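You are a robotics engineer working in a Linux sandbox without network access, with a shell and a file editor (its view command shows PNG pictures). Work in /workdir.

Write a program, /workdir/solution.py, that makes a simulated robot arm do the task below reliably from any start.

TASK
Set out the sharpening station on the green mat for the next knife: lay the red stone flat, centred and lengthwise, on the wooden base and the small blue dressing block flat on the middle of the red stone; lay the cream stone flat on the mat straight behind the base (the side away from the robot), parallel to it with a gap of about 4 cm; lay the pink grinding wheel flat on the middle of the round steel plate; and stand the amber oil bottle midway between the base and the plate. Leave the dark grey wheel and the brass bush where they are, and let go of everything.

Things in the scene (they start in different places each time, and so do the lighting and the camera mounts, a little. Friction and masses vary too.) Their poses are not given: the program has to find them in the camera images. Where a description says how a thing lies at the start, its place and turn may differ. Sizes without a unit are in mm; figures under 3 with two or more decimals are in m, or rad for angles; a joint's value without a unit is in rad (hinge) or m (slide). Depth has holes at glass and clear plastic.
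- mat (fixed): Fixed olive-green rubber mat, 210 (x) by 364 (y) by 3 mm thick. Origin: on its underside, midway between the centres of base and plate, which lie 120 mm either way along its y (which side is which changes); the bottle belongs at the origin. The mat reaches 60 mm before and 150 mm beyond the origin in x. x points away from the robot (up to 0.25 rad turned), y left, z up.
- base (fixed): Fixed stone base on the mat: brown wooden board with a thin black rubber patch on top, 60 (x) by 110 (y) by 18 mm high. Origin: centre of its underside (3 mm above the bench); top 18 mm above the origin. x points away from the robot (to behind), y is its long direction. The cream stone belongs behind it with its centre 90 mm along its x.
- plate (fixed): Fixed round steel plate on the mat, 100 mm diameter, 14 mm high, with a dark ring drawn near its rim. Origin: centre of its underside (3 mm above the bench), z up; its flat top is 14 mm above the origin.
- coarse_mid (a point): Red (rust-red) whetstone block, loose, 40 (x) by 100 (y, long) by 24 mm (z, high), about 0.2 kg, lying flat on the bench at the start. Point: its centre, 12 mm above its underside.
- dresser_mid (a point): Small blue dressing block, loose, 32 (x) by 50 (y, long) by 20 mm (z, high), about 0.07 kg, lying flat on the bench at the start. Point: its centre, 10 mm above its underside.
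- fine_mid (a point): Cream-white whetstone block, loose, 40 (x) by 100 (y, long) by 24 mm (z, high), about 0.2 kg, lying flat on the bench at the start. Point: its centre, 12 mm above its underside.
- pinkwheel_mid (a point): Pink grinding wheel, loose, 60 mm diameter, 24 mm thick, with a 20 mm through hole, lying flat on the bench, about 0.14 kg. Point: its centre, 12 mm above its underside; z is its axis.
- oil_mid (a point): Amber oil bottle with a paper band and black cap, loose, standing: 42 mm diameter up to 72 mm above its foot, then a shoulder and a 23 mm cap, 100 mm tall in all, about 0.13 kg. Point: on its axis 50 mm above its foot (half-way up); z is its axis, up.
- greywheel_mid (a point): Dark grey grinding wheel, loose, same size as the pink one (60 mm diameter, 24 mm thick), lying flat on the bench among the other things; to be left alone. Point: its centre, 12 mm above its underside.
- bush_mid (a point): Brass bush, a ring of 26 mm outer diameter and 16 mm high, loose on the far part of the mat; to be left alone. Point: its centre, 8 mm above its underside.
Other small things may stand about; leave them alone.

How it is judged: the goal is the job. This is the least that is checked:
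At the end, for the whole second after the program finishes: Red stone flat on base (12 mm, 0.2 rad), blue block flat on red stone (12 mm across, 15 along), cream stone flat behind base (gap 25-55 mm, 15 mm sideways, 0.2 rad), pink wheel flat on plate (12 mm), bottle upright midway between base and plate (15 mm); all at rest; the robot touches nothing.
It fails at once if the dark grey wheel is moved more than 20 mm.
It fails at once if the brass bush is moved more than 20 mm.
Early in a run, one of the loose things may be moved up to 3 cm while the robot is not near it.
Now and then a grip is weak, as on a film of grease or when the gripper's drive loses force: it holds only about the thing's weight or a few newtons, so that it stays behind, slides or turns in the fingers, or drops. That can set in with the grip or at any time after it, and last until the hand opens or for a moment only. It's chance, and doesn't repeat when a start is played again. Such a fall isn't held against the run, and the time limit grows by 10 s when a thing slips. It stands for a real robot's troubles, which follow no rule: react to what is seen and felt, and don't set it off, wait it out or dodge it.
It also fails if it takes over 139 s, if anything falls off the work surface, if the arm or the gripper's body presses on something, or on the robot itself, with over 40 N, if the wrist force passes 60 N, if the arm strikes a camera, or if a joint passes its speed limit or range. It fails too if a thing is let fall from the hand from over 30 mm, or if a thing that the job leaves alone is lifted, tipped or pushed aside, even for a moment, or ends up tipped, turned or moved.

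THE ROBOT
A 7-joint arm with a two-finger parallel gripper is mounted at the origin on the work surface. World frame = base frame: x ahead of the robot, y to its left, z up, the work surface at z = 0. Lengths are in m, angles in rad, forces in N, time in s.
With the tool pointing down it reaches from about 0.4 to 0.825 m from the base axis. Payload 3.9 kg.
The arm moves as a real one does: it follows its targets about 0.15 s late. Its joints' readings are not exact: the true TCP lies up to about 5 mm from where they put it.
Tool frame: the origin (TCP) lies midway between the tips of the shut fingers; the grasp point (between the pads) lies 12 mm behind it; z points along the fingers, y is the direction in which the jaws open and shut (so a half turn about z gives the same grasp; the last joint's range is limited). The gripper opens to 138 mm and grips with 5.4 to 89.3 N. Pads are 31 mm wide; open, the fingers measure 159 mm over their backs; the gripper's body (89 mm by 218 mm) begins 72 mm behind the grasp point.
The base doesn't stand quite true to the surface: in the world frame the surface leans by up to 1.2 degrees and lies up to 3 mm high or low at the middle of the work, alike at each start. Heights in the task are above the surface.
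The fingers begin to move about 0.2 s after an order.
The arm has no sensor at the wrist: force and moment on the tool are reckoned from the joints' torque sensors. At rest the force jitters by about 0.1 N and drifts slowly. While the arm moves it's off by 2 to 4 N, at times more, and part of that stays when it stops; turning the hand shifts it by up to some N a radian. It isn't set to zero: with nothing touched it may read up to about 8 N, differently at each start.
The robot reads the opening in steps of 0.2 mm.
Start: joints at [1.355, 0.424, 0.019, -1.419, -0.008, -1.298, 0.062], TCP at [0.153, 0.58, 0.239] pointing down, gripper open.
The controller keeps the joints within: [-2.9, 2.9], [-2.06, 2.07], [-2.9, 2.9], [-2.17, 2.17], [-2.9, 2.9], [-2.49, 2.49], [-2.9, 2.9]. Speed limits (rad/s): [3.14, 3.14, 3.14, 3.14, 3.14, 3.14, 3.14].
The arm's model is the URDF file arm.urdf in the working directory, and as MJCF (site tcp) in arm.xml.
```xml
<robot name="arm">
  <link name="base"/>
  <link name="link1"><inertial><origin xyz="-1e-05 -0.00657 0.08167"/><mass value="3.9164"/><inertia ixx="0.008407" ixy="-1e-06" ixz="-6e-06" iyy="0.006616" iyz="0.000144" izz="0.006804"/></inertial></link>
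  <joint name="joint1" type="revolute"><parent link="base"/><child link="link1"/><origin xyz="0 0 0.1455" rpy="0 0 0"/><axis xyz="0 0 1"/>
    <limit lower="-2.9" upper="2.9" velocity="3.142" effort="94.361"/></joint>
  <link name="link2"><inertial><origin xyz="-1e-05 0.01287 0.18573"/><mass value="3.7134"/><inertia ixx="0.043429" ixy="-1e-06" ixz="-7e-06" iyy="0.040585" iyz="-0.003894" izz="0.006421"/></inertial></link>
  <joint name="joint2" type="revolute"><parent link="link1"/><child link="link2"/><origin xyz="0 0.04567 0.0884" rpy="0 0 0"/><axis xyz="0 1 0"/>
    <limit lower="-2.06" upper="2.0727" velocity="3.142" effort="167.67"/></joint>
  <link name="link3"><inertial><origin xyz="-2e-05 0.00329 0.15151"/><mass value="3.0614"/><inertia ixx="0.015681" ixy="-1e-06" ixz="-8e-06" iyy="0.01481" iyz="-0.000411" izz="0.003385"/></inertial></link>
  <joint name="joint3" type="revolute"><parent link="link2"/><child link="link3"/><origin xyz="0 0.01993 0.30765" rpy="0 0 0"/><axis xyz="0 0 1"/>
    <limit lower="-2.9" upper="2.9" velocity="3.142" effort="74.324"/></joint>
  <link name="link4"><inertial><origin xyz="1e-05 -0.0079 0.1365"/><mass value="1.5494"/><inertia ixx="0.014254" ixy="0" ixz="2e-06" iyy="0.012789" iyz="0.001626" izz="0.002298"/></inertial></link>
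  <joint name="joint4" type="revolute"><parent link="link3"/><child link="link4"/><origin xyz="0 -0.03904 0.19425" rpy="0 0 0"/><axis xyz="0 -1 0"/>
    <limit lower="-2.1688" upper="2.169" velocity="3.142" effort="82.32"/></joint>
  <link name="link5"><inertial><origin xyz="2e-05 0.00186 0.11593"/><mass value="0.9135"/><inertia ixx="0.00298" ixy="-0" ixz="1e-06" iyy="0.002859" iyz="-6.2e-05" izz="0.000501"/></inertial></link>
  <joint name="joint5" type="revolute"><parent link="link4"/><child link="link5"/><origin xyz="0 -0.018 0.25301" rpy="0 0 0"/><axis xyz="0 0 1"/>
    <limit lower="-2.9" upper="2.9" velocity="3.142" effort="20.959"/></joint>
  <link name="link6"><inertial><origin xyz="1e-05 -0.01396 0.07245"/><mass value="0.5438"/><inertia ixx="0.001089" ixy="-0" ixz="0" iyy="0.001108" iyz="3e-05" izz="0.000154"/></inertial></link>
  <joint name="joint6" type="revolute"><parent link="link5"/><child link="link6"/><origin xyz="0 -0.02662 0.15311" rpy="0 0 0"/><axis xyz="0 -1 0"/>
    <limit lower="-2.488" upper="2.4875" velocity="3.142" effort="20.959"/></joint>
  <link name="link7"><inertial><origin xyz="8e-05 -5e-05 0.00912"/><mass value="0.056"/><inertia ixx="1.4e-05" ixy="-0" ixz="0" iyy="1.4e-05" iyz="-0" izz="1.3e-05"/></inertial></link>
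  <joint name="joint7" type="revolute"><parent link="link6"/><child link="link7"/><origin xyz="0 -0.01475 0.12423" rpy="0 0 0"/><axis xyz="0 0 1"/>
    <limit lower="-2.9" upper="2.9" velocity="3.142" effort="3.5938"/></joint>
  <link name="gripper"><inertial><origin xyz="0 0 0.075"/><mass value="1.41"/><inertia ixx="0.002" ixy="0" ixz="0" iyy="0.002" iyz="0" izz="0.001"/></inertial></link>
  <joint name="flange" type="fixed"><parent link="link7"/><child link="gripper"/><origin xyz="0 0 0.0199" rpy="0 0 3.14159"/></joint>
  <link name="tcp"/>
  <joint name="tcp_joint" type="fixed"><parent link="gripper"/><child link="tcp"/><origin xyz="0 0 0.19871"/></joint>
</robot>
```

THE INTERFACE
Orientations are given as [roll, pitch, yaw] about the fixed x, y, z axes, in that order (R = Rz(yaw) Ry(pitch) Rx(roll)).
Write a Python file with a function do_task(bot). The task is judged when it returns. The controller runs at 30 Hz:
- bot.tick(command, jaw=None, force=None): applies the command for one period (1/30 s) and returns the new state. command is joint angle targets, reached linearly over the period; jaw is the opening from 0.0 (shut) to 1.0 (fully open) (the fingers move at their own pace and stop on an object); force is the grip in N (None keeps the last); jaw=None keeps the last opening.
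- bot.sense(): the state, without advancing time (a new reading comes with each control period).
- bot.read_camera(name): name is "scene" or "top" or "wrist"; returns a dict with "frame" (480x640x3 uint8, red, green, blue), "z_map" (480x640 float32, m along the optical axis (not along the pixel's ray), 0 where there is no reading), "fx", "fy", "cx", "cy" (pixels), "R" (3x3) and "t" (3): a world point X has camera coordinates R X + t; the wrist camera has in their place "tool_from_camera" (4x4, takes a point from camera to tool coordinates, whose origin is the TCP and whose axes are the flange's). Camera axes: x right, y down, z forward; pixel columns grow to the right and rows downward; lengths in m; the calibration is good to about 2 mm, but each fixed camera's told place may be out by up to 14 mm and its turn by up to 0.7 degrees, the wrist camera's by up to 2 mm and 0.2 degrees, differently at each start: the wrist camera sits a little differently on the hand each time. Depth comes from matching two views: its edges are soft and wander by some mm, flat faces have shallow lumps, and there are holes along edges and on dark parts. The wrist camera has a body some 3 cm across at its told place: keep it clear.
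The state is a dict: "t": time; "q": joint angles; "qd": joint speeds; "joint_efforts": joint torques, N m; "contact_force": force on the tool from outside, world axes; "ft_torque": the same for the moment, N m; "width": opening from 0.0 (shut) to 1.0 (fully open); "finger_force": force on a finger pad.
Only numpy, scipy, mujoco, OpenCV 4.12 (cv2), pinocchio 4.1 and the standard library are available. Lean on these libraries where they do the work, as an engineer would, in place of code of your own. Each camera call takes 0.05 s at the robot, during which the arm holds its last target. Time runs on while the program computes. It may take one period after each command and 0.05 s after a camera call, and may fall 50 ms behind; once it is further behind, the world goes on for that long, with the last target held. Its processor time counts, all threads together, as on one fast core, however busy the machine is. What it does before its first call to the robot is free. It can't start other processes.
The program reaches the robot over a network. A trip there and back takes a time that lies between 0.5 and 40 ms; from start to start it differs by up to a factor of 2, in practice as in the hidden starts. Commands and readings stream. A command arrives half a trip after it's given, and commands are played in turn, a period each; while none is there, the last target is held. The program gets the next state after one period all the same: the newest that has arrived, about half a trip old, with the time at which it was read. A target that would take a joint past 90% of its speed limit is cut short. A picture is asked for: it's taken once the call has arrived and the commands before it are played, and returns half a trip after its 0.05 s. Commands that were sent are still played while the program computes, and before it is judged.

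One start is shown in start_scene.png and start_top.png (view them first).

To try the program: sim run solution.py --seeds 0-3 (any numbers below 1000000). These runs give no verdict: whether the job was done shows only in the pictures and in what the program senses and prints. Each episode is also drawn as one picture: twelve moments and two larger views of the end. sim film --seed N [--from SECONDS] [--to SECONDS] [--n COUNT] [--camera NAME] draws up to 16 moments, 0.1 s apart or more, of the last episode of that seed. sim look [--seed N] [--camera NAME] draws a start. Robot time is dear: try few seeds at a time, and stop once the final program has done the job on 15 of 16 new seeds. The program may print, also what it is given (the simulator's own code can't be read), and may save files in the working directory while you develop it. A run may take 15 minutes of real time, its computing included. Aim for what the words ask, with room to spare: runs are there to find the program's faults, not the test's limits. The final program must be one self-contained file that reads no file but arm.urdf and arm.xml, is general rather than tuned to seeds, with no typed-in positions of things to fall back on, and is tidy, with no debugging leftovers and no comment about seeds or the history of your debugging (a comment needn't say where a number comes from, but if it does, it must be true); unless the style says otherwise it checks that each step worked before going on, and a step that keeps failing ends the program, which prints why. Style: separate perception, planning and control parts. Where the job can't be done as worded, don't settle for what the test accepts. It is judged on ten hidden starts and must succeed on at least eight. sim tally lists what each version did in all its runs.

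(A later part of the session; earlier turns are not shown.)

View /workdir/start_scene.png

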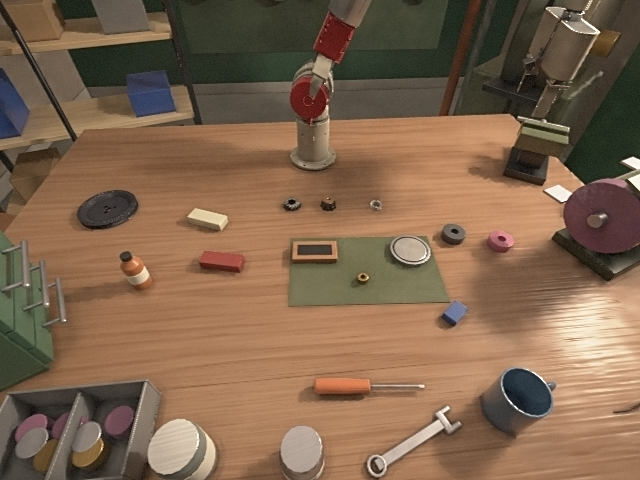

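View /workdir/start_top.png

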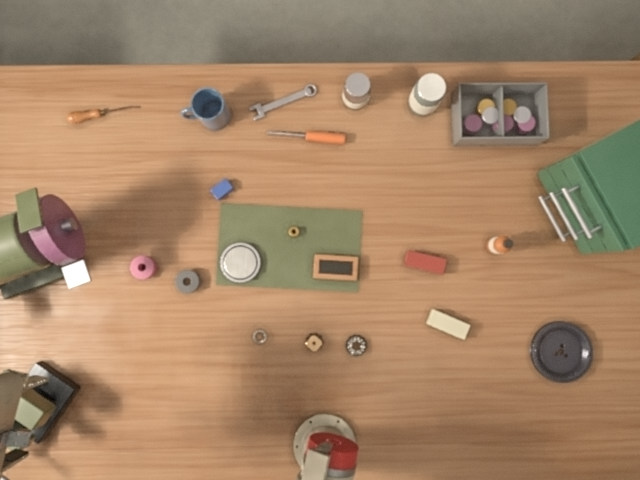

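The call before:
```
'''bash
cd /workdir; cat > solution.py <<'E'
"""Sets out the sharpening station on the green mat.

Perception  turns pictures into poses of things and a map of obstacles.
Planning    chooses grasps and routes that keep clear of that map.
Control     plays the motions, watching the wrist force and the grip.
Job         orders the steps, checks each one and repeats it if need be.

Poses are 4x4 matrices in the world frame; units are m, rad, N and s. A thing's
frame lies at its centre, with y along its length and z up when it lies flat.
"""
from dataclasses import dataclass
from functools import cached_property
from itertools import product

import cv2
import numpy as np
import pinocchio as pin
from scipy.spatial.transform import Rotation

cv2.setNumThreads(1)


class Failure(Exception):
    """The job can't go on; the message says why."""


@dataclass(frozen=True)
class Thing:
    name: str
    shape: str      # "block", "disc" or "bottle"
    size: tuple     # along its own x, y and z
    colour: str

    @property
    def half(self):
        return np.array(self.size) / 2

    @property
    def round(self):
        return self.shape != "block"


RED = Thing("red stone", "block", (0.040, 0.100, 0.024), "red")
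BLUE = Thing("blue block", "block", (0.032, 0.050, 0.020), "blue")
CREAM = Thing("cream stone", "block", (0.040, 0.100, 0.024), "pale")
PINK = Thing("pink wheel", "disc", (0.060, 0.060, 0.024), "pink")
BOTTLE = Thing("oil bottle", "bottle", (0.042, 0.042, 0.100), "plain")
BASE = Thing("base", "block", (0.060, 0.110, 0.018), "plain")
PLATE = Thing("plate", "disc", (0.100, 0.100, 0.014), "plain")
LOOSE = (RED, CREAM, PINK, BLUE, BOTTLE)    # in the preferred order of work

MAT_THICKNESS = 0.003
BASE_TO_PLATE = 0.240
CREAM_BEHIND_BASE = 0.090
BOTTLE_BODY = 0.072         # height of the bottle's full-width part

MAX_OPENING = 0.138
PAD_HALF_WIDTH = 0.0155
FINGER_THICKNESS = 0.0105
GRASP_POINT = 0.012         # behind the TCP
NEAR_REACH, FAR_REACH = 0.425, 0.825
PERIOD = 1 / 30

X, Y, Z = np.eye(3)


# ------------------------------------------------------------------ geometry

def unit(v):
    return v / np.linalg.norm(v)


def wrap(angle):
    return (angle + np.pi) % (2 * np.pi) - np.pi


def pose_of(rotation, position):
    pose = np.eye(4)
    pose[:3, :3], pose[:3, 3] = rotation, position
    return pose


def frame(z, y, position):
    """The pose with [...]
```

```text
0 t base 0.51,-0.10 F 3/17 | plat 0.57,+0.13 F 3/33 | red  0.66,+0.29 F 3/32 | crea 0.33,+0.37 F 3/ 6 | pink 0.33,-0.37 F 9/22 | blue 0.42,+0.30 F 4/24 | oil  0.61,-0.26 F 0/99 0.15
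0 s base 0.50,-0.11 F 4/28 | plat 0.56,+0.12 F 3/47 | red  0.64,+0.29 F 4/38 | crea 0.32,+0.36 F 2/25 | pink 0.32,-0.37 F13/84 | blue 0.40,+0.29 F 8/22 | oil  0.59,-0.26 F 3/99 0.05
1 t base 0.62,-0.17 F 1/21 | plat 0.56,+0.06 F11/50 | red  0.45,-0.21 F 5/25 | crea 0.53,+0.44 F 3/22 | pink 0.29,+0.36 F10/23 | blue 0.53,-0.41 F 6/28 | oil  0.65,+0.28 F 3/99 0.04
1 s base 0.63,-0.19 F 4/23 | plat 0.58,+0.04 F 5/48 | red  0.47,-0.23 F 8/42 | crea 0.81,+0.30 F 7/ 9 | pink 0.31,+0.33 F15/78 | blue 0.55,-0.43 F 4/25 | oil  0.66,+0.26 F 3/99 0.04
2 t base 0.44,-0.13 F 4/25 | plat 0.49,+0.10 F 4/47 | red  0.55,+0.26 F 3/30 | crea 0.35,+0.36 F 1/17 | pink 0.41,-0.45 F 8/33 | blue 0.61,-0.30 F 6/21 | oil  0.48,+0.47 F 1/99 0.04
2 s base 0.42,-0.13 F 5/23 | plat 0.47,+0.11 F 4/47 | red  0.53,+0.27 F 5/39 | crea 0.33,+0.37 F 7/26 | pink 0.40,-0.44 F16/86 | blue 0.60,-0.29 F12/24 | oil  0.45,+0.49 F22/99 0.04
3 t base 0.50,-0.10 F 3/20 | plat 0.49,+0.14 F 8/51 | red  0.54,-0.42 F 1/27 | crea 0.55,+0.32 F 3/22 | pink 0.43,+0.41 F16/32 | blue 0.51,-0.29 F 4/31 | oil  0.56,+0.56 F 3/ 5 0.04
3 s base 0.50,-0.09 F 3/16 | plat 0.49,+0.15 F 6/47 | red  0.54,-0.40 F 4/24 | crea 0.55,+0.33 F 6/12 | pink 0.43,+0.41 F26/50 | blue 0.51,-0.28 F 8/27 | oil  0.32,+0.32 F29/99 0.04
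4 t base 0.43,-0.06 F 1/22 | plat 0.48,+0.17 F 7/50 | red  0.52,-0.33 F 2/34 | crea 0.40,+0.37 F 2/14 | pink 0.57,+0.39 F14/48 | blue 0.45,-0.46 F 5/31 | oil  0.46,+0.42 F 2/29 0.04
4 s base 0.42,-0.07 F 7/25 | plat 0.47,+0.16 F 1/47 | red  0.52,-0.34 F 5/39 | crea 0.39,+0.36 F 2/18 | pink 0.54,+0.57 T21/25 | blue 0.45,-0.47 F 9/28 | oil  0.44,+0.42 F12/88 0.04
5 t base 0.49,+0.18 F 1/13 | plat 0.46,-0.06 F11/50 | red  0.54,-0.29 F 2/36 | crea 0.39,-0.20 F 4/24 | pink 0.46,-0.33 F16/99 | blue 0.55,+0.35 F 8/25 | oil  0.42,+0.31 F 2/ 8 0.04
5 s base 0.49,+0.17 F 5/28 | plat 0.46,-0.07 F 6/45 | red  0.55,-0.29 F 4/39 | crea 0.40,-0.21 F 3/21 | pink 0.47,-0.33 F18/99 | blue 0.55,+0.34 F 2/28 | oil  0.40,+0.31 F20/99 0.04
6 t base 0.44,+0.05 F 1/26 | plat 0.43,-0.19 F10/24 | red  0.51,+0.27 F 5/32 | crea 0.53,-0.35 F 6/25 | pink 0.32,+0.39 F13/50 | blue 0.35,-0.31 F10/30 | oil  0.41,+0.32 F 2/99 0.04
6 s base 0.44,+0.06 F 5/29 | plat 0.43,-0.19 F 5/45 | red  0.52,+0.26 F16/46 | crea 0.54,-0.35 F 3/ 8 | pink ----------------- | blue 0.36,-0.30 F12/26 | oil  0.41,+0.32 F16/99 0.04
7 t base 0.44,-0.05 F 3/23 | plat 0.47,+0.19 F11/53 | red  0.40,+0.42 F 6/22 | crea 0.40,-0.41 F 5/18 | pink 0.51,-0.22 F10/24 | blue 0.36,+0.25 F 6/25 | oil  0.35,-0.25 F 4/95 0.04
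7 s base 0.43,-0.04 F 4/30 | plat 0.46,+0.20 F 6/47 | red  0.40,+0.43 F 5/34 | crea 0.39,-0.40 F 5/ 8 | pink 0.50,-0.20 F25/61 | blue ----------------- | oil  0.34,-0.25 F 1/99 0.05
8 t base 0.52,+0.08 F 4/21 | plat 0.56,-0.16 F12/46 | red  0.34,+0.29 F 2/25 | crea 0.47,-0.27 F 1/16 | pink 0.47,+0.36 F12/18 | blue 0.63,-0.36 F 1/24 | oil  0.40,-0.31 F 5/99 0.04
8 s base 0.53,+0.08 F 8/19 | plat 0.57,-0.15 F 2/51 | red  0.35,+0.29 F 8/42 | crea 0.48,-0.27 F 5/13 | pink 0.48,+0.36 F25/48 | blue 0.64,-0.35 F 3/29 | oil  0.41,-0.31 F19/99 0.04
9 t base 0.47,+0.13 F 1/25 | plat 0.51,-0.11 F 9/49 | red  0.55,-0.27 F 4/27 | crea 0.39,-0.35 F 9/19 | pink 0.61,+0.38 F 9/99 | blue 0.42,+0.34 F 5/31 | oil  0.47,-0.29 F 3/99 0.03
9 s base 0.45,+0.13 F 9/33 | plat 0.48,-0.11 F 6/49 | red  0.53,-0.28 F 2/37 | crea 0.37,-0.35 F15/30 | pink 0.59,+0.38 F14/30 | blue 0.39,+0.34 F 6/27 | oil  0.44,-0.29 F 9/99 0.04
10 t base 0.53,-0.08 F 3/23 | plat 0.57,+0.16 F12/47 | red  0.48,-0.28 F 1/30 | crea 0.61,+0.35 F 3/21 | pink 0.46,+0.28 F16/34 | blue 0.36,+0.39 F 9/29 | oil  0.36,-0.37 F 0/80 0.04
10 s base 0.53,-0.07 F 6/22 | plat 0.57,+0.17 F 5/44 | red  0.48,-0.28 F 3/38 | crea 0.62,+0.35 F 6/12 | pink 0.46,+0.29 F29/75 | blue 0.36,+0.40 F15/33 | oil  0.36,-0.37 F 0/99 0.04
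11 t base 0.52,+0.09 F 2/21 | plat 0.47,-0.14 F 7/50 | red  0.43,+0.29 F 4/31 | crea 0.56,-0.42 F 2/22 | pink 0.52,+0.32 F11/99 | blue 0.63,+0.31 F 6/26 | oil  0.30,-0.34 F 3/99 0.04
11 s base 0.53,+0.08 F 4/26 | plat 0.48,-0.15 F 4/46 | red  0.43,+0.28 F 6/41 | crea 0.57,-0.43 F 2/22 | pink 0.53,+0.31 F11/47 | blue 0.64,+0.30 F 8/30 | oil  0.31,-0.35 F10/99 0.04
4 -0.79 -0.84 crea [400.  359.9   5. ] 2.842 F7.6 | oil  [456.6 409.3  43.2] 0.000 F1.3
4 -1.06 -1.12 crea [400.9 356.1   4.5] 2.849 F2.6 | oil  [457.3 408.7  42.7] 0.000 F2.4
4 0.85 0.8 pink [573.8 384.1   6.8] 0.199 F7.3
4 -0.95 -1.02 plat [481.7 161.4   6.1] 2.919 F7.5
4 -1.4 -1.47 base [430.1 -72.2   8.9] 0.281 F3.2
4 0.98 0.92 red  [ 514.4 -316.3   12.4] 3.014 F2.5 | blue [ 452.3 -463.2   10.1] 0.599 F2.2
4 0.92 0.86 red  [ 513.6 -318.    12.1] 3.016 F1.5 | blue [ 451.  -464.3    9.7] 0.603 F2.2
4 1.4 1.35 crea [ 573.8 -589.3   50.7] 1.118 T19.0 | blue [ 454.8 -463.8   10.7] 0.599 F3.7
5 0.65 0.59 base [481.1 174.9   9.4] 0.207 F1.6 | blue [547.6 344.2   5.9] 0.283 F3.0 | oil  [411.4 308.6  44.9] 0.000 F15.4
5 -1.43 -1.49 blue [546.8 341.1   5.5] 0.282 F13.8 | oil  [411.5 310.   44.2] 0.000 F2.3
5 -0.69 -0.75 blue [548.8 347.4   5.9] 0.297 F2.3
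5 -1.0 -1.06 base [484.  177.    8.7] 0.201 F2.8 | blue [549.4 341.9   5.7] 0.282 F11.0 | oil  [414.4 310.7  44.4] 0.000 F1.1
5 -0.04 -0.11 base [488.6 174.2   9.1] 0.210 F3.0 | plat [456.9 -62.1   8.7] 2.936 F7.1
5 1.29 1.21 red  [ 536.1 -290.    12.5] 3.128 F2.4 | crea [ 404.9 -217.7   10.7] 0.147 F4.4 | pink [ 456.  -326.7   11.7] 1.710 F6.1
5 1.11 1.05 red  [ 538.7 -288.4   13.4] 3.140 F3.5 | crea [ 755.5 -393.8   53.7] 0.022 T7.0 | pink [ 458.7 -325.    12.7] 1.075 F5.6
5 1.03 0.97 red  [ 539.3 -288.8   13.3] 3.141 F2.7 | pink [ 459.4 -325.9   12.5] 0.016 F6.5
```

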